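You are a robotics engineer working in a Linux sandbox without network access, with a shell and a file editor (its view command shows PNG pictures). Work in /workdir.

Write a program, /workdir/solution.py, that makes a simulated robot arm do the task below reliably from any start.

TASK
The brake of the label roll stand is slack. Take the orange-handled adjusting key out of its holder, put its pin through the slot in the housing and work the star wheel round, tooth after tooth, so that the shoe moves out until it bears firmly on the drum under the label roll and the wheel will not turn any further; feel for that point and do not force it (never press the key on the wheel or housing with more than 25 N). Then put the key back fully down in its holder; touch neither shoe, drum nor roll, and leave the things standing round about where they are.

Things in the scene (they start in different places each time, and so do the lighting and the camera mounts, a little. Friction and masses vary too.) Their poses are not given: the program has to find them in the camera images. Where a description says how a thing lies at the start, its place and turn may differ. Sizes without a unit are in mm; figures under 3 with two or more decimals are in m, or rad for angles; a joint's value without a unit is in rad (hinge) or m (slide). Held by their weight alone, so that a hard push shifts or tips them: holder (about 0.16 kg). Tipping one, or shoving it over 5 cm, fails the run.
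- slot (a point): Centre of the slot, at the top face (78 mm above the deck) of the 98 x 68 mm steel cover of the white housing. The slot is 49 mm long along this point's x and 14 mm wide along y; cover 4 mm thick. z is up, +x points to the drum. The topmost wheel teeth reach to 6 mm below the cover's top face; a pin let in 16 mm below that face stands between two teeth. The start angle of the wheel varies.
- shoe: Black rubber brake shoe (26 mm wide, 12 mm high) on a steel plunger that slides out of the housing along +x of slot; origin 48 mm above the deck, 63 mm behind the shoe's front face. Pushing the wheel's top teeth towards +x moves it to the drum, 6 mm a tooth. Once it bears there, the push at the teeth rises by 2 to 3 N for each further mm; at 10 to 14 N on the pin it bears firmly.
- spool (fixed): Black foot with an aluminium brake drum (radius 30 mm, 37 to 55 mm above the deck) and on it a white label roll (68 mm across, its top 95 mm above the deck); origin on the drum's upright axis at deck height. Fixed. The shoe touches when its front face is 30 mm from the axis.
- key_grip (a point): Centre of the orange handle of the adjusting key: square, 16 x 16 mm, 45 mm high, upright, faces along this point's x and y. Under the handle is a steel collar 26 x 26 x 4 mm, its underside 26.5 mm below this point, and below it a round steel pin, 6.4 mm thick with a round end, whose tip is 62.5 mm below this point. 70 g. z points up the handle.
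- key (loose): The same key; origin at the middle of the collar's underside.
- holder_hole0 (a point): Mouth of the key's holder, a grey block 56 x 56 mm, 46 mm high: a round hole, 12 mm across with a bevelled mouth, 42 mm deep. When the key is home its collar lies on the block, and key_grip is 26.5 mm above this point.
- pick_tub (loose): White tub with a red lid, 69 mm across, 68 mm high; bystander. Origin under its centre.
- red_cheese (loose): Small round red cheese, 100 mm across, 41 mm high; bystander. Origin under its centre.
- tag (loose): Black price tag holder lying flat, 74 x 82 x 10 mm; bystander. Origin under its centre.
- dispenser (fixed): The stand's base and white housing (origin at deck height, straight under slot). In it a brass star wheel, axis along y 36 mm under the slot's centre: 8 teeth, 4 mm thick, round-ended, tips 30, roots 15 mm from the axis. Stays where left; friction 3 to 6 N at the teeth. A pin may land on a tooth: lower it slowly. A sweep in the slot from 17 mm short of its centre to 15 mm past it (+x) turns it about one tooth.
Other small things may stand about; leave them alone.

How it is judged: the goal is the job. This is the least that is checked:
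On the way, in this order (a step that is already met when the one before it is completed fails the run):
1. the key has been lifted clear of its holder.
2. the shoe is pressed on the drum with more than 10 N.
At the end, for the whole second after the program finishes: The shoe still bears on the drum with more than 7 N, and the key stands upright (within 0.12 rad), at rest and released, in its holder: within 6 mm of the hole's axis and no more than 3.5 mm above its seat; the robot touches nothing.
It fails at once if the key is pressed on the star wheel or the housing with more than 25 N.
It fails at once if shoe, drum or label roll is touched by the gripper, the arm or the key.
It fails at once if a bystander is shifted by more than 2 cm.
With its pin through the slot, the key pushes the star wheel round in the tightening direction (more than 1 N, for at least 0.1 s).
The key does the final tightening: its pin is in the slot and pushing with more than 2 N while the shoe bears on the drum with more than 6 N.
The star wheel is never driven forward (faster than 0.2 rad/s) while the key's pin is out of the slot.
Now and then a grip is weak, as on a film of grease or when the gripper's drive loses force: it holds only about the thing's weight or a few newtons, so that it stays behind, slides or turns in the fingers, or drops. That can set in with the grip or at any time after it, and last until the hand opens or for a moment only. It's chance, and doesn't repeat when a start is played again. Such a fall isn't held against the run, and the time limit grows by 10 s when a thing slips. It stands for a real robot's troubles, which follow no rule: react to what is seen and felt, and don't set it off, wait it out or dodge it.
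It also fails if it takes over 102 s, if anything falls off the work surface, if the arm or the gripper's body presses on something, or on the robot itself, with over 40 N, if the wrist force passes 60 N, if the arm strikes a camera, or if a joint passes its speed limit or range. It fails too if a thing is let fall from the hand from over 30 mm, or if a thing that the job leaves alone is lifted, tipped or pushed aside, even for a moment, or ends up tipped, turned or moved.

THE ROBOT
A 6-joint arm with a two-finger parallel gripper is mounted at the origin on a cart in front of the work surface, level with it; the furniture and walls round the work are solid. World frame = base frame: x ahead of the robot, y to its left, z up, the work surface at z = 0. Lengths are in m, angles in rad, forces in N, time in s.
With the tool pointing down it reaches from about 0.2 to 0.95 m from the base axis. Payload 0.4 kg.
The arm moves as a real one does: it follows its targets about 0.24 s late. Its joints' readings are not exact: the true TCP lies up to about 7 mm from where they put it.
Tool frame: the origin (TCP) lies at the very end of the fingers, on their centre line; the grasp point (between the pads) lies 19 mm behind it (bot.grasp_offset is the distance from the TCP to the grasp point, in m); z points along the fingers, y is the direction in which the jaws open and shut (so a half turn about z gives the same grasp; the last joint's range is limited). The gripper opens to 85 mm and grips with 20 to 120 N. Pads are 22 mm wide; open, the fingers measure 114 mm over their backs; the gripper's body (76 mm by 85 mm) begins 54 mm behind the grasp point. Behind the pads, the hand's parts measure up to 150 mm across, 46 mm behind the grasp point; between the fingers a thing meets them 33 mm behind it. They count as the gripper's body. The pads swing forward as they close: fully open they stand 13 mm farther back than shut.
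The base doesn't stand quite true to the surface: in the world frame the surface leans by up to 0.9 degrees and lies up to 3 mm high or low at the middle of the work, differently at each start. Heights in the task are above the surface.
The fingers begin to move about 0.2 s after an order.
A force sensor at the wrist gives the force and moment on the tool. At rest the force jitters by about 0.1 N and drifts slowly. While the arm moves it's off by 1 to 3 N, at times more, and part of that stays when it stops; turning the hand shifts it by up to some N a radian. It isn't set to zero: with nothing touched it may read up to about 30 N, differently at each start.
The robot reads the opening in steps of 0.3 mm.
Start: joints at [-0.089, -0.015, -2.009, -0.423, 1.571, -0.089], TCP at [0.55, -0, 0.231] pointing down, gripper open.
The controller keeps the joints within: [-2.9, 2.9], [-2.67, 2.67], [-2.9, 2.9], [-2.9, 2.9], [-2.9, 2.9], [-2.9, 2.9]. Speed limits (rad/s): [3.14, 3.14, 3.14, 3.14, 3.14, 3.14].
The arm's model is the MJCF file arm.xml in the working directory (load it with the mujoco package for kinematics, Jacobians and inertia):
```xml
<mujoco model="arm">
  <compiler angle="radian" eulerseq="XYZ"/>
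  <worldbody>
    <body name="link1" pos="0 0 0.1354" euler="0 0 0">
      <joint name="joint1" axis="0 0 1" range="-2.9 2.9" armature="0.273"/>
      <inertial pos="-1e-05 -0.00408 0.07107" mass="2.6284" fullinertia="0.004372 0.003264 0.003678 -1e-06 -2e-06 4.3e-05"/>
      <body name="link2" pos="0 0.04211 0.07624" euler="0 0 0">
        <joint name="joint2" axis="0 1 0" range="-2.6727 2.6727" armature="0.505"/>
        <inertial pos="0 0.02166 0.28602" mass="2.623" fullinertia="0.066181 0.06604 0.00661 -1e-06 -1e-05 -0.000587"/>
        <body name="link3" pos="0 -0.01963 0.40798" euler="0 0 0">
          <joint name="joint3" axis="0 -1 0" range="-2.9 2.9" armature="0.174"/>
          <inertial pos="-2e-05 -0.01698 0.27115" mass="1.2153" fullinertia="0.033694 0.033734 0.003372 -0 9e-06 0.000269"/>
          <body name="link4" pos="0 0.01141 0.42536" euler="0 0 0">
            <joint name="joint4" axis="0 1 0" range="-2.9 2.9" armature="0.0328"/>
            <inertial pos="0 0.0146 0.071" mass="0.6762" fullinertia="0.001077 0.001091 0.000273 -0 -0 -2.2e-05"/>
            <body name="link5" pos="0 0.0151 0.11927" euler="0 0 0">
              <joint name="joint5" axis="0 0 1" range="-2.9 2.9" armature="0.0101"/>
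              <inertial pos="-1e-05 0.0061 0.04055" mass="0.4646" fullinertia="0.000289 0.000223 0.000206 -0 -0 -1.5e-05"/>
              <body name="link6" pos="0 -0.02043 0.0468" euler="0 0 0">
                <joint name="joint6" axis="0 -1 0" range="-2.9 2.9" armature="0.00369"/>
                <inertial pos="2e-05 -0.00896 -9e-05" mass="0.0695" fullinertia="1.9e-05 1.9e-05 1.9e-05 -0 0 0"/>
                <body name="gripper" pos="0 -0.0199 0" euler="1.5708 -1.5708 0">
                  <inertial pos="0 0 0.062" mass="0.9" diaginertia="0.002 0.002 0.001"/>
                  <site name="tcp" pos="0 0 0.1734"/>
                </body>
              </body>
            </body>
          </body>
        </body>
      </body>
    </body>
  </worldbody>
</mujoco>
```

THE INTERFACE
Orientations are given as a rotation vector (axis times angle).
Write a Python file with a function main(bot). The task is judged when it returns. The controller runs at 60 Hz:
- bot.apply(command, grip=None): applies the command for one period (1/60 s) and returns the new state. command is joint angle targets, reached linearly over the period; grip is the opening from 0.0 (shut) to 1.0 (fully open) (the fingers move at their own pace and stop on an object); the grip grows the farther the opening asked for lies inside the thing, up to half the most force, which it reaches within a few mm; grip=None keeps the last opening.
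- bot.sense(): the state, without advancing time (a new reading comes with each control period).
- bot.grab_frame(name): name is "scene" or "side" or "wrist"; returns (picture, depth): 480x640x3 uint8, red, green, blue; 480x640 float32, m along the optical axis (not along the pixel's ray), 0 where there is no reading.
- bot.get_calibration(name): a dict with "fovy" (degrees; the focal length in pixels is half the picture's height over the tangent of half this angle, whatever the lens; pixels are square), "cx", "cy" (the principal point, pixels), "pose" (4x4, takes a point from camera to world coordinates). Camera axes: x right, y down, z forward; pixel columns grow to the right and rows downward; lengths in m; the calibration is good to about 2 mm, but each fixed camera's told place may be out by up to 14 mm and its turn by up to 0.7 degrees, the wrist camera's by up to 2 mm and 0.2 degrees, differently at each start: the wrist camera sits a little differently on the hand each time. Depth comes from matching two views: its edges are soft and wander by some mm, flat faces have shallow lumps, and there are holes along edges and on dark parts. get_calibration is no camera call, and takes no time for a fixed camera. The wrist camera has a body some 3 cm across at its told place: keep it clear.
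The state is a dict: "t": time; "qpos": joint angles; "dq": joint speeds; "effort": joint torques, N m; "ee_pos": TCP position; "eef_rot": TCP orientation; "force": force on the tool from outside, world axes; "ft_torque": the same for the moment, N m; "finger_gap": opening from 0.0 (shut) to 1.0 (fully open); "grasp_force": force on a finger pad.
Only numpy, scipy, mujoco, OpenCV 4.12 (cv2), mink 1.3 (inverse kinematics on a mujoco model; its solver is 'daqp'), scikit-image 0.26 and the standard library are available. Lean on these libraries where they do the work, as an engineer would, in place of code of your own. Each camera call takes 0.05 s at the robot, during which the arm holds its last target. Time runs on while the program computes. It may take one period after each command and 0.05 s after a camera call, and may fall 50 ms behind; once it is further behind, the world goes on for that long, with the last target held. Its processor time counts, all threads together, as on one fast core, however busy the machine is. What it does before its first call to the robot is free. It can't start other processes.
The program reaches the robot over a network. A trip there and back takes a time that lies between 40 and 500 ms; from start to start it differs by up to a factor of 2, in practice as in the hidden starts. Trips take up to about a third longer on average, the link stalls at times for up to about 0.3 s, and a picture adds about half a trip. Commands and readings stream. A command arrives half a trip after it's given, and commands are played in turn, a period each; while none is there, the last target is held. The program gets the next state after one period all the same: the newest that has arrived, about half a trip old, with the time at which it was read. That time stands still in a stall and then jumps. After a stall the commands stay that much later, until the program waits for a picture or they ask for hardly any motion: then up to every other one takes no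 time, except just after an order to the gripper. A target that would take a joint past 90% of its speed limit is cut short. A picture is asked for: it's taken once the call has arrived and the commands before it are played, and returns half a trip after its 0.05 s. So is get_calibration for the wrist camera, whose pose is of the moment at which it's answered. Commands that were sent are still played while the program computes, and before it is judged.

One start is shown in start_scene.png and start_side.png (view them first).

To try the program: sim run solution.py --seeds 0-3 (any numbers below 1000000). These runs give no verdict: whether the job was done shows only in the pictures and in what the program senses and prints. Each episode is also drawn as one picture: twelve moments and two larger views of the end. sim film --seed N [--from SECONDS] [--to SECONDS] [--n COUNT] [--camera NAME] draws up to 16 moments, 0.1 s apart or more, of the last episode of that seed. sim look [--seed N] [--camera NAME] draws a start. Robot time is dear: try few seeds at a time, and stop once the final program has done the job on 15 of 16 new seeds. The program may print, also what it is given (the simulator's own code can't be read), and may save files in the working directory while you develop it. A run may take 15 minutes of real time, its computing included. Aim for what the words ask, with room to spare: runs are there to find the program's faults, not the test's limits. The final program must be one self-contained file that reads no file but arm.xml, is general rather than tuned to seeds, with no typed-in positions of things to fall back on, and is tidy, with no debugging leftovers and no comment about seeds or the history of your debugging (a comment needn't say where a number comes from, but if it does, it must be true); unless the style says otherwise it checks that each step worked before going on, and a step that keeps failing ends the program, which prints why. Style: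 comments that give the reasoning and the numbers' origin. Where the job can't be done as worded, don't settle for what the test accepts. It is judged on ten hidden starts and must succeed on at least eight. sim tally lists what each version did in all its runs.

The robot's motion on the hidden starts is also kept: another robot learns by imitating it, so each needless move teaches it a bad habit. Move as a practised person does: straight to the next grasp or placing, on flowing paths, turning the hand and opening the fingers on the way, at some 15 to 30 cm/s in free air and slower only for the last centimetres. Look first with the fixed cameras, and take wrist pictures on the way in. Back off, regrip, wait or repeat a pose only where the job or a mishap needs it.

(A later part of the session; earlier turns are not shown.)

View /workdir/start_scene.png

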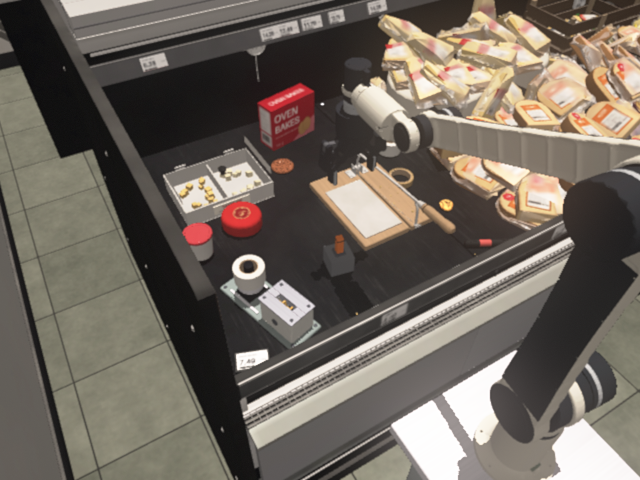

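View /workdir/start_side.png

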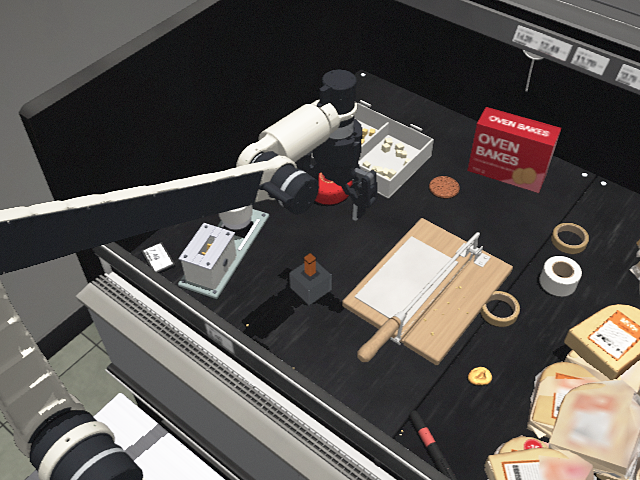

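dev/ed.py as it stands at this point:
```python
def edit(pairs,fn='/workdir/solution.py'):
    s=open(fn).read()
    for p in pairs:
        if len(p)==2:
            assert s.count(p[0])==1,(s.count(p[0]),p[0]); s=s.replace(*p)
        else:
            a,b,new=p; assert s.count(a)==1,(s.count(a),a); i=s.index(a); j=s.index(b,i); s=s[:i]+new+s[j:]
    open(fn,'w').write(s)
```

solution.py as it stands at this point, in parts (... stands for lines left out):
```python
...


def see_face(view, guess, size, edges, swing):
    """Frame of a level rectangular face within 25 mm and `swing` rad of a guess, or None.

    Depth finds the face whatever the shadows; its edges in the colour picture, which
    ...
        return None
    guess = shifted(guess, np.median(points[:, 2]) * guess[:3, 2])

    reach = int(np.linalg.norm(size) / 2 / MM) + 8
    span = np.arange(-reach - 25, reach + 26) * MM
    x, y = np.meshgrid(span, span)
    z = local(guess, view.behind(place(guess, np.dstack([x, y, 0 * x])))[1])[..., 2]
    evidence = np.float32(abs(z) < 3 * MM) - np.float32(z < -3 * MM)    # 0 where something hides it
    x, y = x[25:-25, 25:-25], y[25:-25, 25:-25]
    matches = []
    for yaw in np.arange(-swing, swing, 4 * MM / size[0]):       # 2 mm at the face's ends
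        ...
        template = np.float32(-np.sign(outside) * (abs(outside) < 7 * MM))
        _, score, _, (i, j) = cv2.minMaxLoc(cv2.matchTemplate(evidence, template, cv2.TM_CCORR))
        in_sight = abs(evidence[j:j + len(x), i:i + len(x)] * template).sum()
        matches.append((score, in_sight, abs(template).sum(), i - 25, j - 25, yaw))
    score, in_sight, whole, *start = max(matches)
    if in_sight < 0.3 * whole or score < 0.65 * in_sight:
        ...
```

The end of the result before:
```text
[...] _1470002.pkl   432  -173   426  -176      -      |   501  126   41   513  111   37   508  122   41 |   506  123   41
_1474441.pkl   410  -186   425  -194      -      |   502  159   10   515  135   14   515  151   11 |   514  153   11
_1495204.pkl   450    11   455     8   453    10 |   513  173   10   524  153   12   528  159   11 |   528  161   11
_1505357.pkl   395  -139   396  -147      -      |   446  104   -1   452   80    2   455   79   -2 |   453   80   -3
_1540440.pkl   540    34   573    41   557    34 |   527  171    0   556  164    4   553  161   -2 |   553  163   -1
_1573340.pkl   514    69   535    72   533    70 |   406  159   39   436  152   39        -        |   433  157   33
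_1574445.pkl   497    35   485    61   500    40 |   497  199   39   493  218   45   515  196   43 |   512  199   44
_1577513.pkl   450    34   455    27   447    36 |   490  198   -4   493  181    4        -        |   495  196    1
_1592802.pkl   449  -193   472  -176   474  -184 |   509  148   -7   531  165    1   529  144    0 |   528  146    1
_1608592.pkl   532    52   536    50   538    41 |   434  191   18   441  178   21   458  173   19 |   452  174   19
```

```bash
cd /workdir; python - <<'E'
import sys; sys.path.insert(0,'dev')
from ed import edit
edit([
("within 25 mm and","within 35 mm and"),
("    reach = int(np.linalg.norm(size) / 2 / MM) + 8\n    span = np.arange(-reach - 25, reach + 26) * MM\n",
 "    reach, search = int(np.linalg.norm(size) / 2 / MM) + 8, 35      # in map cells of 1 mm\n    span = np.arange(-reach - search, reach + search + 1) * MM\n"),
("x[25:-25, 25:-25], y[25:-25, 25:-25]","x[search:-search, search:-search], y[search:-search, search:-search]"),
("i - 25, j - 25","i - search, j - search"),
])
E
sed -n '1,60p;405,2000p' solution.py | head -420
```

```bash
cd /workdir; sed -n '765,2000p' solution.py; awk 'length>120{print FILENAME": "FNR": "length}' solution.py
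```

```text
"""Tighten the brake of the label roll stand with its adjusting key.

1. Find key and housing with the fixed cameras, then measure each from close by
   with the wrist camera. Key and slot are measured by the same camera on the same
   hand, so the errors of the joint readings and of the camera mount largely cancel.
2. Hold the key with the jaws closing along the slot: the push on the pin then
   bears squarely on the pads and does not depend on their friction.
3. Lower the pin between two teeth, sweep, arch back, until the push shows that the
   shoe bears firmly. Readings are up to a second behind the commands, so near
   contact a command never leads the last *measured* position by more than the
   force limit can afford.
4. Put the key back and check that it is home.

A key that slips is stood in its holder and gripped afresh; one that drops is
looked for and picked up. Lengths are in m. "Given" marks figures from the task.
"""
from itertools import product

import cv2
import mink
import mujoco
import numpy as np
from scipy import ndimage, optimize
from scipy.spatial import cKDTree
from scipy.spatial.transform import Rotation

cv2.setNumThreads(1)
MM = 1e-3
DT = 1 / 60
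UP = np.array([0.0, 0.0, 1.0])

# The key, in its own frame (origin under the collar, z up the handle). All given.
HANDLE_HALF = np.array([8, 8, 22.5]) * MM
HANDLE_MID = 26.5 * MM
COLLAR_TOP = 4 * MM
PIN_LENGTH = 36 * MM
PIN_RADIUS = 3.2 * MM
# Holder and stand. All given.
HOLDER_SIZE, HOLDER_HEIGHT = np.array([56, 56]) * MM, 46 * MM
COVER_SIZE, COVER_HEIGHT = np.array([98, 68]) * MM, 78 * MM
SLOT_SIZE = np.array([49, 14]) * MM
ROLL_HEIGHT = 95 * MM
AXLE_DEPTH, TOOTH_PITCH = 36 * MM, np.pi / 4
TIP_RADIUS, ROOT_RADIUS, TOOTH_HALF = 30 * MM, 15 * MM, 2 * MM
SHOE_TOP, SHOE_PER_TOOTH, DRUM_RADIUS, ROLL_RADIUS = 54 * MM, 6 * MM, 30 * MM, 34 * MM
# Measured in wrist pictures of the stand; the places are in the slot's frame.
SCREW_AT, SCREW_RADIUS = (40.3 * MM, 24 * MM), 3.4 * MM
WHEEL_WIDTH, SHOE_THICKNESS = 10 * MM, 6.5 * MM
ROLL_AT = 115 * MM      # give or take 3 mm


class Failure(Exception):
    """A step that cannot be made to work: ends the program."""


class Slip(Exception):
    """The key is no longer held as it was gripped."""


# ---------------------------------------------------------------- geometry
    return inside * pixel**2 > 30 * MM**2 and inside > 0.9 * (distance < 40 * MM).sum()


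def see_wheel(view, slot):
    """Angle of a tooth from the upright (towards +x), modulo the pitch; None if unclear.

    The brass seen through the slot is compared with the wheel's outline at each angle.
    """
    x, y = np.meshgrid(np.arange(-23, 23.1, 0.7) * MM, np.arange(-6, 6.1, 0.7) * MM)
    mouth = np.c_[x.ravel(), y.ravel(), np.zeros(x.size)]
    pixels, seen = view.behind(place(slot, mouth))
    unhidden = ~(local(slot, seen)[:, 2] > 5 * MM)
    yellow = cv2.inRange(view.hsv, (14, 90, 35), (35, 255, 255))
    brass = ndimage.map_coordinates(yellow, pixels.T[::-1], order=0)[unhidden] > 0
    # Follow each ray through the slab that the wheel turns in.
    mouth = mouth[unhidden]
    rays = mouth - local(slot, view.eye)
    along = (np.linspace(-0.5, 0.5, 9)[:, None] * WHEEL_WIDTH - mouth[:, 1]) / rays[:, 1]
    px, pz = mouth[:, 0] + along * rays[:, 0], along * rays[:, 2] + AXLE_DEPTH
    radius, bearing = np.float32(np.hypot(px, pz)), np.float32(np.arctan2(px, pz))
    half_angle = np.where(radius < ROOT_RADIUS, np.pi, (radius < TIP_RADIUS) * TOOTH_HALF / radius)
    angles = np.linspace(0, TOOTH_PITCH, 30, endpoint=False)
    overlap = []
    for angle in angles:
        off_tooth = abs((bearing - np.float32(angle - TOOTH_PITCH / 2)) % TOOTH_PITCH - TOOTH_PITCH / 2)
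        outline = (off_tooth < half_angle).any(0)
        overlap.append((outline & brass).sum() / max(1, (outline | brass).sum()))
    return angles[np.argmax(overlap)] if max(overlap) > max(0.4, min(overlap) + 0.08) else None


def see_brake_gap(view, slot):
    """The gap between shoe and drum, good to about 1 mm; None if they are not both seen."""
    points = local(slot, view.points(view.grid))
    ring = points[(abs(points[:, 2] - ROLL_HEIGHT + COVER_HEIGHT) < 2 * MM)
                  & (np.hypot(points[:, 0] - ROLL_AT, points[:, 1]) < 1.6 * ROLL_RADIUS)]
    if len(ring) < 100:
        return None
    drum = ring[:, 0].min() + ROLL_RADIUS - DRUM_RADIUS     # the roll stands out over the drum
    # Follow the plunger's top from the housing on: the shoe is the black band at its end.
    x, y = np.meshgrid(np.arange(COVER_SIZE[0] / 2, drum + 2 * MM, 0.25 * MM), np.arange(-8, 9) * MM)
    pixels = view.project(place(slot, np.dstack([x, y, 0 * x + SHOE_TOP - COVER_HEIGHT])))
    value = np.median(cv2.remap(view.hsv[..., 2], pixels.astype(np.float32), None, cv2.INTER_LINEAR), axis=0)
    value = ndimage.maximum_filter1d(value, 7, origin=-3)       # thin dark lines are not the shoe
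    return drum - x[0, np.argmax(value < 1.35 * value.min() + 6)] - SHOE_THICKNESS


# ---------------------------------------------------------------- moving

FAST, NEAR = 0.28, 0.08         # m/s in free air, and for the last centimetres
ACCELERATION = 0.7
TURN_LENGTH = 0.18              # a radian counts as this much way: 1.6 rad/s, half the joints' limit
LAG = 0.24                      # s by which the arm follows its targets; given
FULL_GAP = 85 * MM              # given
OPEN_GAP = 36 * MM              # 10 mm on each side of the handle; wider only makes the hand bulkier

# Balls (x, y, z, radius) round the half-open hand, after its given sizes: fingertips,
# fingers, knuckles and body, and the wrist camera with its bracket.
HAND_BALLS = MM * np.array(
    [(x, s * y, z, r) for s in (-1, 1) for x, y, z, r in [
        (-5, 22, -12, 6), (5, 22, -12, 6), (0, 26, -28, 12), (0, 36, -45, 17), (0, 48, -65, 21),
        (0, 42, -90, 22), (-14, 18, -97, 26), (14, 18, -97, 26)]]
    + [(0, 0, -125, 44), (0, 0, -165, 44), (45, 0, -148, 20), (73, -10, -148, 24)])


class Arm:
    """Streams tool poses to the robot and keeps its newest readings."""

    def __init__(self, bot):
        self.bot = bot
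        self.model = mujoco.MjModel.from_xml_path("arm.xml")
        self.joints = mink.Configuration(self.model)        # as last commanded
        self.trial = mink.Configuration(self.model)         # for poses that are only tried out
        self.task = mink.FrameTask("tcp", "site", position_cost=1, orientation_cost=0.3)
        self.limits = [mink.ConfigurationLimit(self.model)]
        self.forces = []
        self.gap_order = FULL_GAP
        self.watch = None           # called with each new reading while the key is carried
        self.note(bot.sense())
        self.joints.update(self.state["qpos"])
        self.target = self.pose
        self.seen_from = self.pose      # the tool's pose at the last wrist picture
        self.lens = self.mount = self.delay = None

    def calibrate(self):
        """Ask once, at rest, how the wrist camera sits on the hand, and time the link by it."""
        asked = self.bot.sense()["t"]
        self.lens = self.bot.get_calibration("wrist")
        self.note(self.bot.sense())
        self.mount = np.linalg.inv(self.pose) @ self.lens["pose"]
        self.delay = self.state["t"] - asked + LAG      # from a command to its reading

    def note(self, state):
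        self.state = state
        self.pose = make_pose(Rotation.from_rotvec(state["eef_rot"]).as_matrix(), state["ee_pos"])
        self.gap = state["finger_gap"] * FULL_GAP
        self.forces.append(np.array(state["force"]))

    def force(self, count=4):
        return np.mean(self.forces[-count:], axis=0)

    def solve(self, joints, pose, iterations):
        self.task.set_target(mink.SE3.from_matrix(pose))
        for _ in range(iterations):
            joints.integrate_inplace(mink.solve_ik(joints, [self.task], 1, "daqp", 1e-7, limits=self.limits), 1)

    def step(self, pose=None):
        """One control period, at a new target or the last one."""
        if pose is not None:
            self.solve(self.joints, pose, 2)
            self.target = pose
        self.note(self.bot.apply(self.joints.q, self.gap_order / FULL_GAP))
        if self.watch:
            self.watch()

    def wait(self, seconds, until=lambda: False):
        for _ in range(round(seconds / DT)):
            if until():
                return True
            self.step()
        return until()

    def arrived(self, within):
        return np.linalg.norm(self.pose[:3, 3] - self.target[:3, 3]) < within

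    def glide(self, *legs, blend=30 * MM):
        """One flowing move along legs (pose, top speed), its corners rounded over `blend`."""
        start = self.target
        knots = np.array([np.r_[p[:3, 3], TURN_LENGTH * rotation_between(start, p)]
                          for p in [start] + [pose for pose, _ in legs]])
        ends = np.r_[0, np.cumsum(np.linalg.norm(np.diff(knots, axis=0), axis=1) + 1e-9)]
        if ends[-1] < 1 * MM:
            return self.step(legs[-1][0])
        way = np.linspace(0, ends[-1], 400)
        path = np.column_stack([np.interp(way, ends, column) for column in knots.T])
        half = min(int(blend / way[1]), 150) + 1
        path = np.pad(path, ((half, half), (0, 0)), "reflect", reflect_type="odd")     # keeps the ends
        path = ndimage.uniform_filter1d(path, 2 * half + 1, axis=0)[half:-half]
        top = np.array([speed for _, speed in legs])[np.searchsorted(ends[1:-1], way)]
        top[[0, -1]] = 0
        way = np.r_[0, np.cumsum(np.linalg.norm(np.diff(path, axis=0), axis=1))]
        speed = np.sqrt((top**2 + 2 * ACCELERATION * abs(way[:, None] - way)).min(1))
        times = np.r_[0, np.cumsum(2 * np.diff(way) / (speed[1:] + speed[:-1] + 1e-9))]
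        ticks = np.arange(1, times[-1] / DT + 1) * DT
        for row in np.column_stack([np.interp(ticks, times, column) for column in path.T]):
            self.step(make_pose(Rotation.from_rotvec(row[3:] / TURN_LENGTH).as_matrix() @ start[:3, :3], row[:3]))

    def feel(self, direction, distance, lead, stop, slack=np.inf):
        """Straight on until stop() holds (True), or else until the end is commanded and
        the arm is within `slack` of it (False).

        The command stays at most lead() ahead of the measured position. That bounds the
        force on anything met, however late the readings come or the link stalls. The speed
        is the one that this lead can sustain, so that the motion is even.
        """
        crawl = 0.8 * MM    # per second: lets the force build up even if the lead is too short
        start, sent = self.target, 0.0
        for _ in range(round((distance / crawl + 2) / DT)):
            reached = (self.pose[:3, 3] - start[:3, 3]) @ direction
            if stop():
                return True
            if sent >= distance and reached > distance - slack:
                break
            room = max(reached, 0) + lead() - sent
            sent = min(distance, sent + np.clip(room, crawl * DT, 0.9 * lead() / self.delay * DT))
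            self.step(shifted(start, sent * direction))
        return False

    def look(self, settle=True):
        """A wrist picture from the pose last commanded."""
        self.wait(0.4 * settle)     # the arm is then within about 1 mm of its target
        frame = self.bot.grab_frame("wrist")
        self.note(self.bot.sense())
        # The reading is newer than the picture by its 0.05 s and part of the trip.
        self.trial.update(self.state["qpos"] - 0.12 * self.state["dq"])
        self.seen_from = self.trial.get_transform_frame_to_world("tcp", "site").as_matrix()
        return View(frame, self.lens, self.seen_from @ self.mount)

    def look_fixed(self):
        lenses = {name: self.bot.get_calibration(name) for name in ("scene", "side")}
        return [View(self.bot.grab_frame(name), lens, lens["pose"]) for name, lens in lenses.items()]

    def balls(self, joints):
        """Centres and radii of balls round the hand and, generously, round the links."""
        tool = joints.get_transform_frame_to_world("tcp", "site").as_matrix()
        chain = joints.data.xpos[2:]
        links = np.vstack([np.linspace(a, b, int(np.linalg.norm(b - a) / 0.04) + 2) for a, b in zip(chain, chain[1:])])
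        return np.vstack([place(tool, HAND_BALLS[:, :3]), links]), np.r_[HAND_BALLS[:, 3], np.full(len(links), 60 * MM)]

    def try_out(self, poses):
        """The balls at each of these poses, reached in turn; None if the joints cannot get there."""
        self.trial.update(self.joints.q)
        balls, last = [], self.target
        for pose in poses:
            spin = rotation_between(last, pose)
            for share in np.linspace(0, 1, int(np.linalg.norm(spin) / 0.4) + 2)[1:]:
                self.solve(self.trial, make_pose(Rotation.from_rotvec(share * spin).as_matrix() @ last[:3, :3],
                                                 last[:3, 3] + share * (pose - last)[:3, 3]), 3)
                q = self.trial.q
                if np.any(abs(q) > self.model.jnt_range[:, 1] - 0.1) or abs(np.sin(q[4])) < 0.3:
                    return None     # at a joint's limit, or near the wrist's singularity
            balls.append(self.balls(self.trial))
            last = pose
        return [np.concatenate(part) for part in zip(*balls)]


# ---------------------------------------------------------------- the job

# The key in the tool's frame when gripped from above: fingertips 4 mm over the collar,
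# so that nearly all of the pads' length bears and the collar stops an upward slide.
UPRIGHT_HOLD = make_pose(np.diag([1, -1, -1]), (0, 0, COLLAR_TOP + 4 * MM))
STEEPEST_PITCH = np.radians(83)     # beyond this the hand would meet the deck on standing the key up
PIN_TIP = np.array([0, 0, -PIN_LENGTH])
HOVER = 42 * MM         # pin above cover or holder: as far as the handle can slide in the pads
LOOK_HEIGHT = 45 * MM   # fingertips above the handle's top
WEAK_PADS = 35          # N; a sound grip reads about 59
PIN_DEPTH = 15 * MM     # given: 16; less 1, because the wrist sags up to 3 mm under the push
SWEEP_END = 15 * MM     # given
FIRM_PUSH = 12.5        # N; given: the shoe bears firmly at 10 to 14
PUSH_CAP = 13           # N at which the push would level off, if never stopped, with the shoe near the drum
JAM_CAP = 17            # the same before that, when only a mishap can block the pin; 25 is allowed
ARM_STIFFNESS = 5 / MM      # N/m along the slot; measured 3 to 5 N a mm, with the pose and the tooth's angle
WHEEL_STIFFNESS = 4 / MM    # once the shoe bears; given 2 to 3 N a mm, measured 4 late in a sweep
TURN_PER_SHOE = TOOTH_PITCH / SHOE_PER_TOOTH
GAP_ERROR = 1.5 * MM    # the gap seen and the travel then made were measured to agree within 1.2 mm
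PROBE_LEAD = 4 * MM     # downwards the arm gives 4.4 N a mm (measured): 18 N at worst, of 25 allowed
ROOM = 8 * MM           # wanted between robot and obstacles: a few times the wrist camera's error
TIGHT_FIT = -8 * MM     # least room for a leaning hand: the balls stand out by about this much
AIM_ASIDE = np.array([(4, 0, 0), (-4, 0, 0), (0, 4, 0), (0, -4, 0)]) * MM
MISHAPS = 6


def pitched_hold(pitch, past):
    """The key in the tool's frame with the hand pitched against the key's axis, and the
    fingertips `past` the handle's middle. A negative pitch has the camera at the handle's end."""
    return shifted(turn("y", pitch) @ make_pose(UPRIGHT_HOLD[:3, :3], (HANDLE_MID + 2 * MM) * UP), -past * UP)


def entry_point(tooth):
    """Where along the slot the pin goes in: in the first gap that it fits well, 3.5 mm
    behind the next tooth if there is that much room, and else in the middle."""
    x = np.arange(-17, 8, 0.25)[:, None] * MM
    angles = tooth % TOOTH_PITCH + TOOTH_PITCH * np.arange(-3, 2)
    spokes = np.linspace(ROOT_RADIUS, TIP_RADIUS - TOOTH_HALF, 14)[:, None]
    tx, tz = (spokes * np.sin(angles)).ravel(), (spokes * np.cos(angles)).ravel()
    under = np.maximum(AXLE_DEPTH - PIN_DEPTH + PIN_RADIUS - tz, 0)
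    room = np.hypot(x - tx, under).min(1) - PIN_RADIUS - TOOTH_HALF
    room = np.minimum(room, 3.5 * MM)
    last_best = (room[:-1] > room[1:]) & (room[:-1] >= min(2.5 * MM, room.max()))
    return x[np.argmax(last_best), 0]


def tooth_pushed_to(x):
    """Angle of the tooth on whose flank the pin's round end rests, the pin being at x."""
    z = AXLE_DEPTH - PIN_DEPTH + PIN_RADIUS
    return np.arctan2(x, z) + np.arcsin((PIN_RADIUS + TOOTH_HALF) / np.hypot(x, z))


class Job:
    def __init__(self, bot):
        self.arm = Arm(bot)
        self.held = None            # the key's pose in the tool's frame
        self.workable = False       # whether that hold will do for turning the wheel
        self.tight = False
        self.last_push = 6.0        # N that the wheel took last; at first its highest given friction
        self.mishaps = 0
        self.early_stops = 0        # times that the pin was blocked before the shoe could bear
        self.misses = 0             # of the holder's hole, in a row
        self.clutter = []           # points of obstacles, from wrist pictures
        self.taken_at = None        # the tool's pose at the grip, until the pin has left the holder
        self.left_at = None         # the key's pose when it was last let go in the holder

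    def run(self):
        self.survey()
        upset = False
        for _ in range(2 * MISHAPS):
            try:
                if upset:
                    upset = False
                    self.take_stock()
                if self.held is None:
                    key = self.find_key()
                    if self.tight and self.is_home(key):
                        return
                    self.grasp(key)
                if self.workable and not self.tight:
                    self.tighten()
                if angle_between(self.held, UPRIGHT_HOLD) > STEEPEST_PITCH:
                    self.lay_aside()
                else:
                    self.put_back()
            except Slip as slip:
                self.report(f"mishap: {slip}")
                self.arm.watch, upset = None, True
                self.mishaps += 1
                if self.mishaps > MISHAPS:
                    break
        raise Failure("the key keeps slipping or will not go where it should")

    def report(self, text):
        print(f"{self.arm.state['t']:5.1f} s  {text}")

    # ---- finding things

    def survey(self):
        """Find key and slot, and go to where the wrist camera sees the key from close by."""
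        arm = self.arm
        self.fixed = arm.look_fixed()
        arm.calibrate()
        view = arm.look(settle=False)
        self.deck = view.deck
        rough = np.mean(self.spotted(spot_key, view, "key"), axis=0)
        mean = np.mean([facing_roll(cover, self.fixed) for cover in self.spotted(spot_cover, view, "housing")], axis=0)

        # Key or holder (a finger may hide the key from here) show about how the hand must be
        # turned, and how far out the fixed cameras are, which holds for the slot too.
        self.mouth = see_standing_key(view, rough)
        if self.mouth is None:
            self.mouth = see_holder(view, rough)
        self.mouth_known_to = 35 * MM if self.mouth is None else 10 * MM
        if self.mouth is None:
            self.mouth = self.deck.frame(rough, HOLDER_HEIGHT, 0)
        guess = self.deck.frame(mean[:3, 3] + self.mouth[:3, 3] - rough, COVER_HEIGHT, heading(mean))
        self.slot = see_face(view, guess, COVER_SIZE, COVER_EDGES, swing=0.2)
        if self.slot is None:       # out of this picture, or behind the hand
            self.slot = guess
        # At the slot the camera goes on the side towards the robot's middle, away from the wall.
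        self.side = -np.sign(self.slot[1, 3] * self.slot[1, 1])
        self.remember(view, self.mouth, 12 * MM + self.mouth_known_to)
        self.far_clutter = np.vstack([self.solid_points(fixed, on_hand=False) for fixed in self.fixed])
        # The counter's front rail is the fullest crosswise row of tall points before the holder.
        tall = self.far_clutter[self.deck.height(self.far_clutter) > 60 * MM, 0]
        counts, rows = np.histogram(tall, np.arange(0, self.mouth[0, 3], 0.01))
        self.front = rows[np.argmax(counts)] + 55 * MM      # its thickness and those cameras' error

        arm.gap_order = OPEN_GAP
        grasp, _ = self.plan_grasp(self.mouth)
        arm.glide((self.over_handle(grasp), FAST))

    def spotted(self, spot, wrist, name):
        """What the fixed cameras find, or failing them (the arm can be in their way) the wrist camera."""
        for views in (self.fixed, [wrist]):
            found = [thing for thing in map(spot, views) if thing is not None]
            if found:
                return found
        raise Failure(f"no camera shows the {name}")

    def over_handle(self, grasp):
        return shifted(grasp, (2 * HANDLE_HALF[2] + LOOK_HEIGHT) * UP)

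    def solid_points(self, view, on_hand):
        """What stands on the deck in a picture, less the robot and the smear at depth edges."""
        steady = cv2.morphologyEx(view.depth, cv2.MORPH_GRADIENT, np.ones((3, 3))) < 0.015 * view.depth
        points = view.points(view.grid & steady)
        heights, out = view.deck.height(points), np.linalg.norm(points[:, :2], axis=1)
        points[:, 2] += heights - self.deck.height(points)
        # Within the arm's given reach, and below its forearm.
        points = points[(heights > 8 * MM) & (heights < 0.33) & (out > 0.2) & (out < 0.95)]
        centres, radii = self.arm.balls(self.arm.joints)
        distance, nearest = cKDTree(centres).query(points)
        apart = distance > radii[nearest] + 35 * MM     # covers wide open fingers and the cameras' errors
```

```text
        return points[apart | (on_hand & (points[:, 2] < self.arm.target[2, 3] - 5 * MM))]

    def remember(self, view, key, reach=20 * MM):
        """Add a wrist picture to the obstacles, leaving out the key, which will move."""
        points = self.solid_points(view, on_hand=True)
        x, y, z = local(key, points).T
        on_key = (np.hypot(x, y) < reach) & (z > -PIN_LENGTH - 6 * MM) & (z < HANDLE_MID + HANDLE_HALF[2] + 6 * MM)
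        self.clutter.append(points[~on_key])

    def roomiest(self, options, least):
        """Of options (poses to pass, result), the first with ROOM to spare, or else the roomiest,
        provided that it has more than `least`. Overlaps add up as negative room."""
        goal = options[0][0][-1][:3, 3]
        # The fixed cameras can be 2 cm out: too rough for what is close to the hand.
        far = self.far_clutter[np.linalg.norm((self.far_clutter - goal)[:, :2], axis=1) > 0.12]
        points = np.vstack(self.clutter + [far])
        everything, front = (cKDTree(p, balanced_tree=False, compact_nodes=False)
                             for p in (points, points[points[:, 0] < self.front]))
        best, most = None, -np.inf
        for poses, result in options:
            balls = self.arm.try_out(poses)
            if balls is None:
                continue
            centres, radii = balls
            gaps = np.minimum(everything.query(centres, distance_upper_bound=0.08)[0], self.deck.height(centres)) - radii
            room = gaps.min() if gaps.min() > 0 else gaps[gaps <= 0].sum()
            # Where no option is clear of all the clutter, the counter's solid front comes first.
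            room += 20 * min((front.query(centres, distance_upper_bound=0.08)[0] - radii).min() - ROOM, 0)
            if room > most + 3 * MM:        # a later option must be worth its detour
                best, most = result, room
            if room > ROOM:
                break
        if most <= least:
            raise Failure("there is no room for the hand")
        return best

    def is_home(self, key):
        """Upright, at the holder and down on it, more strictly than the given 0.12 rad and 3.5 mm."""
        return (lean(self.mouth[:3, :3].T @ key[:3, 2]) < 0.06
                and np.linalg.norm((key - self.mouth)[:2, 3]) < self.mouth_known_to
                and abs(self.deck.height(key[:3, 3]) - HOLDER_HEIGHT) < 2.5 * MM)

    def key_in(self, view):
        """The key's pose, if this wrist picture shows it."""
        key = see_standing_key(view, self.mouth[:3, 3])
        if key is not None:
            return key
        # Something may overhang the holder. The larger block then still shows where the key is.
        # It is turned as it was put there, or else taken to be turned like the block:
        # the closing fingers square it up.
        block = see_holder(view, self.mouth[:3, 3])
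        if block is not None and shows_seated_handle(view, block):
            return block if self.left_at is None else make_pose(self.left_at[:3, :3], block[:3, 3])
        for blob, centre in view.orange_blobs():
            if view.deck.height(centre) < 0.16:
                key = see_loose_key(view, blob)
                if key is not None:
                    return key
        return None

    def find_key(self):
        """The key's pose from close by. Normally the hand is already over it."""
        arm, spots = self.arm, None
        for _ in range(7):
            view = arm.look()
            key, spin = self.key_in(view), 0
            if key is not None:
                spot = place(key, HANDLE_MID * UP)
                if np.linalg.norm((spot - arm.target[:3, 3])[:2]) < 50 * MM:
                    self.deck = view.deck
                    self.remember(view, key)
                    return key
            else:
                spots = self.likely_spots() if spots is None else spots
                if not spots:
                    break
                spot = spots.pop(0)
                if np.linalg.norm((spot - arm.target[:3, 3])[:2]) < 50 * MM:
                    # Hidden from this side: turn the camera round it, towards the joint's middle.
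                    spin = 1.3 if heading(arm.target) < -0.6 else -1.3
            # High enough to clear the stand, with the spot between camera and fingers.
            above = self.pointing_down(spot, 0.17) @ turn("z", -spin)
            arm.glide((shifted(above, -15 * MM * above[:3, 0]), FAST))
        raise Failure("the key is nowhere to be seen")

    def likely_spots(self):
        """Where a lost key may be: orange that is new to the fixed cameras, holder, slot, between."""
        spots = []
        for before, now in zip(self.fixed, self.arm.look_fixed()):
            new = cv2.dilate(before.orange().astype(np.uint8), np.ones((7, 7))) == 0
            spots += [centre for _, centre in now.orange_blobs(new) if now.deck.height(centre) < 0.14
                      and np.linalg.norm(centre - self.arm.target[:3, 3]) < 0.35]
        usual = [self.mouth[:3, 3], self.slot[:3, 3], (self.mouth + self.slot)[:3, 3] / 2]
        for group in (spots, usual):
            group.sort(key=lambda spot: np.linalg.norm(spot - self.arm.target[:3, 3]))
        return spots[:2] + usual

    # ---- taking the key

    def working_pose(self):
        """The tool pointing down at the slot's centre, its jaws closing along the slot."""
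        return self.slot @ turn("z", self.side * np.pi / 2) @ turn("x", np.pi)

    def plan_grasp(self, key):
        """(tool pose, key in tool) for gripping two faces of the handle.

        A key that lies or leans far is taken with the hand pitched between the key's
        axis and the vertical, so that the hand can still stand it up afterwards. Only where
        there is no room for that is it taken from straight above or from the pin's side.
        """
        standing = lean(key[:3, 2]) < 0.3
        pitches = [0] if standing else [0, 30, 45, -30, -45, -60, -75, 90, -90, 105, -105, 125, -125]
        fingertips = np.array(list(product((-11, 11), (-12, 12), (0,)))) * MM
        options = []
        for quarter, pitch in product(range(4), np.radians(pitches)):
            faced = key @ turn("z", quarter * np.pi / 2)
            hold = UPRIGHT_HOLD
            if pitch:       # as deep as the deck allows; on anything else the collar keeps it as high
                lowest = self.deck.height(place(faced @ np.linalg.inv(pitched_hold(pitch, 0)), fingertips)).min()
                hold = pitched_hold(pitch, min(lowest - 2 * MM, 6 * MM))
            tool = faced @ np.linalg.inv(hold)
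            tilt, turning = lean(-tool[:3, 2]), angle_between(self.arm.target, tool)
            if standing:    # least turning on the way here and on to the slot
                cost = turning + 1.2 * angle_between(tool, self.working_pose())
            else:           # with a negative pitch the camera will look down on the holder
                cost = 0.3 * turning + 2 * tilt**2 + pitch**2 + 1.5 * (pitch > 0) + 5 * (abs(pitch) > STEEPEST_PITCH)
            if tilt < np.radians(54):
                options.append((cost, [shifted(tool, -50 * MM * tool[:3, 2]), tool], (tool, hold)))
        if not options:
            raise Failure("the key lies so that its handle cannot be gripped")
        options.sort(key=lambda option: option[0])
        return self.roomiest([option[1:] for option in options], -np.inf if standing else TIGHT_FIT)

    def grasp(self, key):
        arm = self.arm
        at_home = self.is_home(key)
        if at_home:
            key = self.mouth = self.deck.frame(key[:3, 3], self.deck.height(key[:3, 3]), heading(key))
        tool, hold = self.plan_grasp(key)
        ahead = tool[:3, 2]
        if at_home:     # lined up 10 mm before the fingertips pass the handle's top
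            arm.glide((shifted(tool, -52 * MM * ahead), FAST), (shifted(tool, -15 * MM * ahead), 2 * NEAR),
                      (tool, NEAR), blend=10 * MM)
        else:           # turn up here, come down, and feel for whatever the key lies on
            before = shifted(tool, -55 * MM * ahead)
            high = shifted(before, max(0, 0.16 - self.deck.height(before[:3, 3])) * UP)
            arm.glide((high, FAST), (before, FAST), blend=15 * MM)
            self.lower_gently(tool, ahead)
        self.close_on(hold, at_home)

    def close_on(self, hold, at_home):
        arm = self.arm
        arm.wait(0.25)      # with the fingers' own delay, enough for the arm to arrive
        arm.gap_order = 0
        arm.wait(2.5, lambda: arm.gap < 19 * MM or arm.state["grasp_force"] > WEAK_PADS)
        arm.wait(0.1)
        if not 13 * MM < arm.gap < 18 * MM:
            raise Slip(f"the fingers closed to {arm.gap / MM:.0f} mm, not on the handle's faces")
        self.held, self.workable = hold, hold is UPRIGHT_HOLD
        self.taken_at = arm.target if at_home else None
        self.held_gap, arm.watch = arm.gap, self.watch_grip
        self.report("key gripped")

    def watch_grip(self):
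        """Raise Slip if the fingers fall shut or are prised apart, or if they go slack while a
        new grip is still to be had on the spot. Later a slack grip may serve as long as it holds."""
        arm = self.arm
        if self.taken_at is not None and np.linalg.norm((arm.target - self.taken_at)[:3, 3]) > 30 * MM:
            self.taken_at = None
        if abs(arm.gap - self.held_gap) > 3 * MM:
            raise Slip(f"the fingers went from {self.held_gap / MM:.0f} to {arm.gap / MM:.0f} mm")
        if self.taken_at is not None and arm.state["grasp_force"] < WEAK_PADS:
            raise Slip(f"the grip has fallen to {arm.state['grasp_force']:.0f} N")

    def let_go(self):
        arm = self.arm
        arm.watch, arm.gap_order, self.held, self.taken_at = None, OPEN_GAP, None, None
        if not arm.wait(2.5, lambda: arm.gap > 22 * MM):
            raise Failure("the fingers do not open")

    def regrip(self):
        """The pin has not left the holder: set the key down and take hold of it again."""
        arm, tool = self.arm, self.taken_at
        zero, lifted = arm.force(8), (arm.target - tool)[2, 3]
        arm.feel(-UP, lifted, lambda: 6 * MM, lambda: (arm.force() - zero)[2] > 6)
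        self.let_go()
        arm.glide((tool, NEAR))
        self.close_on(UPRIGHT_HOLD, at_home=True)

    def measure_hold(self, view):
        """Update where the key sits in the fingers.

        The pads hardly let it turn except about y, so it is first tried as it was, and
        only if that fits badly with any such turn.
        """
        tool = self.arm.seen_from
        attempts = [((0,), (0.01, 0.05, 0.01), 0.5 * MM), ((-0.6, -0.3, 0, 0.3, 0.6), (0.05, 10, 0.2), 1.5 * MM)]
        for blob, centre in view.orange_blobs():
            if np.linalg.norm(centre - place(tool, (0, 0, -20 * MM))) > 45 * MM:
                continue
            for turns, trust, allowed in attempts:
                key, misfit = fit_handle(view, blob, [tool @ self.held @ turn("y", a) for a in turns], np.array(trust))
                if misfit < allowed:
                    self.held = np.linalg.inv(tool) @ key
                    self.workable = (angle_between(self.held, UPRIGHT_HOLD) < 0.1
                                     and np.linalg.norm((self.held - UPRIGHT_HOLD)[:3, 3]) < 8 * MM)
                    return
        raise Slip("the key is not seen between the fingers")

    def pitched(self):
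        return angle_between(self.held, UPRIGHT_HOLD) > 0.3

    def carry_height(self):
        """Of the pin's tip. A key picked up from elsewhere may have taller things to pass."""
        return 0.16 if self.pitched() else COVER_HEIGHT + HOVER

    def rising(self):
        """First legs of a carry: straight up, gently while the pin may be in a hole."""
        tool = self.arm.target
        lowest = self.deck.height(np.array([place(tool @ self.held, PIN_TIP), tool[:3, 3]])).min()
        rise = max(0, self.carry_height() - lowest)
        return [(shifted(tool, min(rise, 30 * MM) * UP), NEAR), (shifted(tool, rise * UP), FAST)]

    def take_stock(self):
        """After a mishap: take the load off, rise, and see whether and how the key is still held."""
        arm = self.arm
        if self.taken_at is not None and arm.gap > 12 * MM:
            return self.regrip()
        if self.held is not None and arm.gap > 12 * MM:
            arm.glide(*self.rising())
            view = arm.look()
            if arm.gap > 12 * MM:
                try:
                    self.measure_hold(view)
                except Slip:
                    self.workable = False
                self.workable &= arm.state["grasp_force"] > WEAK_PADS
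                self.held_gap, arm.watch = arm.gap, self.watch_grip
                return
        self.withdraw()

    def withdraw(self):
        """Open, and rise with the hand pointing down to where it can look about."""
        self.let_go()
        up = shifted(self.arm.target, max(0, 0.15 - self.deck.height(self.arm.target[:3, 3])) * UP)
        self.arm.glide((up, FAST), (self.pointing_down(up[:3, 3], self.deck.height(up[:3, 3])), FAST))

    def pointing_down(self, spot, height):
        return self.deck.frame(spot, height, heading(self.arm.target)) @ turn("x", np.pi)

    def lower_gently(self, goal, direction):
        """The last centimetre to a pose, stopping short if something is in the way."""
        arm = self.arm
        arm.glide((shifted(goal, -10 * MM * direction), NEAR))
        arm.wait(1.5, lambda: arm.arrived(3 * MM))
        zero = arm.force(8)
        if arm.feel(direction, 10 * MM, lambda: PROBE_LEAD, lambda: (zero - arm.force()) @ direction > 4, slack=2 * MM):
            arm.glide((shifted(arm.pose, -2 * MM * direction), NEAR))       # closing pads swing forward

    def lay_aside(self):
        """Lay a key that was in a tight spot on open deck, turned so that it can be taken well."""
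        arm = self.arm
        middle = (self.mouth + self.slot)[:3, 3] / 2
        spots = middle[:2] + list(product(np.arange(-0.14, 0.141, 0.02), repeat=2))
        room = cKDTree(np.vstack(self.clutter + [self.far_clutter])[:, :2]).query(spots)[0]
        spot = spots[np.argmax(room - 0.1 * np.linalg.norm(spots - middle[:2], axis=1))]
        options = []
        for yaw in np.radians(np.arange(0, 360, 30)):
            flat = self.deck.frame(spot, 15 * MM, yaw)      # the collar 2 mm above the deck
            tool = flat @ turn("y", np.sign(self.held[2, 0]) * np.pi / 2) @ np.linalg.inv(self.held)
            again = flat @ turn("y", np.pi / 2) @ np.linalg.inv(pitched_hold(np.radians(-60), 0))
            options.append(([tool, again], tool))
        tool = self.roomiest(sorted(options, key=lambda option: angle_between(arm.target, option[1])), TIGHT_FIT)
        arm.glide(*self.rising(), (shifted(tool, 0.15 * UP), FAST), (shifted(tool, 30 * MM * UP), FAST))
        self.lower_gently(tool, -UP)
        self.withdraw()
        self.report("key laid on open deck")

    # ---- turning the wheel

    def pin_at(self, x, z):
        """The tool pose that has the pin's tip at (x, 0, z) in the slot's frame."""
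        tool = self.working_pose()
        return shifted(tool, place(self.slot, (x, 0, z)) - place(tool @ self.held, PIN_TIP))

    def pin(self, tool):
        """The pin's tip in the slot's frame, for a pose of the tool."""
        return local(self.slot, place(tool @ self.held, PIN_TIP))

    def tighten(self):
        arm = self.arm
        arm.glide(*self.rising(), (self.pin_at(-8 * MM, HOVER), FAST), blend=40 * MM)
        view = arm.look()
        self.measure_hold(view)
        guess = view.deck.frame(self.slot[:3, 3], COVER_HEIGHT, heading(self.slot))
        slot = see_face(view, guess, COVER_SIZE, COVER_EDGES, swing=0.2)
        if slot is None:
            raise Failure("the housing's cover is not where the fixed cameras showed it")
        self.slot = slot
        self.remember(view, arm.seen_from @ self.held)
        if not self.workable:
            raise Slip("the key has shifted in the fingers")
        tooth, gap = see_wheel(view, slot), see_brake_gap(view, slot)
        if tooth is None:       # then a way in is found by feel, in a new place at each try
            self.report("the wheel is not seen clearly")
            tooth, gap = self.mishaps * TOOTH_PITCH / 3, None
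        entry = entry_point(tooth)
        # The angle at which the tooth ahead of the pin will have brought the shoe to the drum.
        # If the push has contradicted the picture twice, it is the push that is believed.
        touching = -np.inf
        if gap is not None and self.early_stops < 2:
            self.report(f"the shoe is {gap / MM:.0f} mm from the drum")
            behind = np.arcsin(entry / TIP_RADIUS)
            touching = behind + (tooth - behind) % TOOTH_PITCH + gap * TURN_PER_SHOE
        arm.wait(0.1)
        self.zero, since = arm.force(6), len(arm.forces)
        arm.glide((self.pin_at(entry, 15 * MM), 2 * NEAR), (self.pin_at(entry, 0), NEAR), blend=10 * MM)

        for _ in range(7):      # 42 mm of shoe travel: more than lies between housing and drum
            self.lower_pin(since)
            since = len(arm.forces)
            if self.sweep(touching):
                return self.finish(touching)
            pushes = np.linalg.norm(self.loads(since)[:, [0, 2]], axis=1)
            if pushes.max() < 1.5:      # half the least friction given
                raise Slip("the pin swept the slot without meeting a tooth")
            self.last_push = pushes[-30:].max()
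            self.report(f"one tooth on, at {self.last_push:.1f} N")
            since = len(arm.forces)
            # A wheel that has begun to bear springs back a little when it is let go.
            tooth = tooth_pushed_to(SWEEP_END - self.last_push / ARM_STIFFNESS)
            entry = entry_point(np.clip(touching, tooth - 0.1, tooth))
            touching -= TOOTH_PITCH
            # Down to here no tooth can reach, however the wheel stands.
            clear = AXLE_DEPTH - np.sqrt(TIP_RADIUS**2 - entry**2) - 2 * MM
            # Any faster, and the joints' unequal lags swing the pin against the slot's side.
            arm.glide((self.pin_at(SWEEP_END, 0), 0.05), (self.pin_at(entry, 0), NEAR),
                      (self.pin_at(entry, -clear), 0.04), blend=5 * MM)
        raise Failure("the wheel turns but the shoe never bears")

    def loads(self, since):
        """The smoothed forces on the pin from that reading on, in the slot's frame."""
        return ndimage.uniform_filter1d((self.arm.forces[since:] - self.zero) @ self.slot[:3, :3], 8, axis=0)

    def push(self):
        """The force on the pin in the wheel's plane: a tooth past the top pushes up as well as back."""
        return np.linalg.norm(((self.arm.force() - self.zero) @ self.slot[:3, :3])[[0, 2]])

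    def lower_pin(self, since):
        """From above the teeth into a gap, feeling for a landing on a tooth or on the cover."""
        def blocked():
            loads = self.loads(since)
            # Only a tooth behind the pin pushes it towards the drum: the pin hangs too low.
            # An upward push from the slot's far end is a late reading of the last sweep.
            return loads[:, 0].max() > 3 or (loads[-1, 2] > 6 and self.pin(arm.pose)[0] < 6 * MM)

        arm, start = self.arm, len(self.arm.forces)
        if arm.feel(-self.slot[:3, 2], PIN_DEPTH + self.pin(arm.target)[2], lambda: PROBE_LEAD, blocked):
            raise Slip("the pin met something on its way into the gap")
        if len(arm.forces) > start + 20:        # touching nothing: follow the sensor's drift
            self.zero = self.zero + np.clip(np.median(arm.forces[-20:], axis=0) - self.zero, -0.7, 0.7)

    def sweep(self, touching):
        """Push the tooth on. True if it stands against a firm push."""
        def lead():
            # Were the wheel to stiffen from this very reading on, the push would level off at the cap.
            near = tooth_pushed_to(self.pin(arm.target)[0]) > touching - GAP_ERROR * TURN_PER_SHOE
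            cap = PUSH_CAP if near else JAM_CAP
            return cap / ARM_STIFFNESS + max(cap - max(self.push(), self.last_push), 0) / WHEEL_STIFFNESS

        arm = self.arm
        return arm.feel(self.slot[:3, 0], SWEEP_END - self.pin(arm.target)[0], lead, lambda: self.push() > FIRM_PUSH)

    def finish(self, touching):
        """Let go of the tooth, and make sure that it was the drum that stopped it."""
        arm, push = self.arm, self.push()
        x, y, z = (arm.force() - self.zero) @ self.slot[:3, :3]
        reached = tooth_pushed_to(self.pin(arm.pose)[0])
        # The wheel follows the pin back until its friction holds the shoe's load; let it go
        # gently, so that it cannot run on past that. 8 mm covers the arm's give and the wheel's.
        back = min(8 * MM, self.pin(arm.target)[0] + 18 * MM) * self.slot[:3, 0]
        arm.glide((shifted(arm.target, -back / 4), NEAR), (shifted(arm.target, -back), 7 * MM), blend=0)
        # A key that has slid in the fingers can wedge in the wheel just as hard. A tooth, though,
        # pushes back more than up or sideways, and stands where the picture said it would.
        if reached < touching - GAP_ERROR * TURN_PER_SHOE or -x < 0.8 * max(abs(y), abs(z)):
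            self.early_stops += 1
            raise Slip("the pin is blocked, but not by the shoe on the drum")
        self.tight = True
        self.report(f"the shoe bears firmly, with {push:.1f} N on the pin")

    # ---- putting the key back

    def over_holder(self, home, height):
        """The tool pose that has the key upright and its pin's tip `height` above the mouth."""
        return shifted(home, (PIN_LENGTH + height) * home[:3, 2]) @ np.linalg.inv(self.held)

    def viewing(self, home):
        """The pose from which to check key and hole before the one goes into the other."""
        if not self.pitched():
            return self.over_holder(home, HOVER + 12 * MM)
        # A pitched hand would hide the holder: stand off until it shows past the fingertips,
        # or beside the pin if that points to the camera's side.
        tool = self.over_holder(home, self.carry_height() - HOLDER_HEIGHT)
        eye = place(tool, self.arm.mount[:3, 3])
        ray = place(tool, (0, 0, 0.09) if self.held[0, 2] > 0 else (0.06, 0.045, 0.09)) - eye
        return shifted(tool, home[:3, 3] - eye - ray * (home[2, 3] - eye[2]) / ray[2])

    def put_back(self):
        arm = self.arm
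        # The pin is round, so any turn of the key will do: the nearest that leaves room.
        now = heading(arm.target @ self.held) - heading(self.mouth)
        homes = [self.mouth @ turn("z", now + yaw) for yaw in np.radians(np.arange(0, 360, 15))]
        # A pitched hand leaning towards the base would bring the wrist down low over the cart.
        homes.sort(key=lambda home: angle_between(arm.target @ self.held, home)
                   + 4 * max(0, self.over_holder(home, 0)[0, 2]) * self.pitched())
        home = self.roomiest([([self.viewing(home), self.over_holder(home, -PIN_LENGTH)], home) for home in homes],
                             TIGHT_FIT if self.pitched() else -np.inf)
        viewing = self.viewing(home)
        legs = [(viewing, FAST)]
        if np.linalg.norm((viewing - arm.target)[:2, 3]) > 20 * MM or angle_between(viewing, arm.target) > 0.2:
            above = shifted(viewing, (self.over_holder(home, self.carry_height() - HOLDER_HEIGHT) - viewing)[2, 3] * UP)
            legs = self.rising() + [(above, FAST)] + legs
        arm.glide(*legs, blend=40 * MM)

        view = arm.look()
        self.measure_hold(view)
        block = see_holder(view, self.mouth[:3, 3])
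        if block is not None:
            self.mouth, self.mouth_known_to = block, 10 * MM
            home = view.deck.frame(block[:3, 3], view.deck.height(block[:3, 3]), heading(home))
        if self.misses:     # the same look would lead to the same miss: try a bevel's width aside
            home = shifted(home, home[:3, :3] @ AIM_ASIDE[(self.misses - 1) % len(AIM_ASIDE)])
        arm.wait(0.1)
        zero, down = arm.force(6), -home[:3, 2]

        def pressed(newtons):
            return lambda: (zero - arm.force()) @ down > newtons

        # Slow at the mouth, where the pin could land on the block, and again at the seat.
        start = local(home, place(arm.target @ self.held, PIN_TIP))[2]
        arm.glide((self.over_holder(home, max(start - 20 * MM, 15 * MM)), FAST),
                  (self.over_holder(home, 15 * MM), 2 * NEAR), (self.over_holder(home, 0), NEAR), blend=10 * MM)
        if arm.feel(down, 10 * MM, lambda: 6 * MM, pressed(6)):
            self.misses += 1
            raise Slip("the pin missed the holder's hole")
        self.misses = 0
        arm.glide((self.over_holder(home, 3 * MM - PIN_LENGTH), NEAR))
        arm.feel(down, 3 * MM, lambda: 3 * MM, pressed(4), slack=2 * MM)
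        height = local(home, (arm.pose @ self.held)[:3, 3])[2]
        if height > 4 * MM:
            raise Slip(f"the key sticks {height / MM:.0f} mm above its seat")
        self.let_go()
        self.left_at = home
        self.report("key let go in its holder")
        back = shifted(arm.target, -45 * MM * arm.target[:3, 2])
        arm.glide((back, 2 * NEAR), (self.over_handle(self.pointing_down(home[:3, 3], HOLDER_HEIGHT)), FAST))


def main(bot):
    job = Job(bot)
    try:
        job.run()
        job.report("done: the shoe bears firmly and the key is home")
    except Failure as failure:
        job.report(f"giving up: {failure}")
solution.py: 172: 121
solution.py: 789: 121
```

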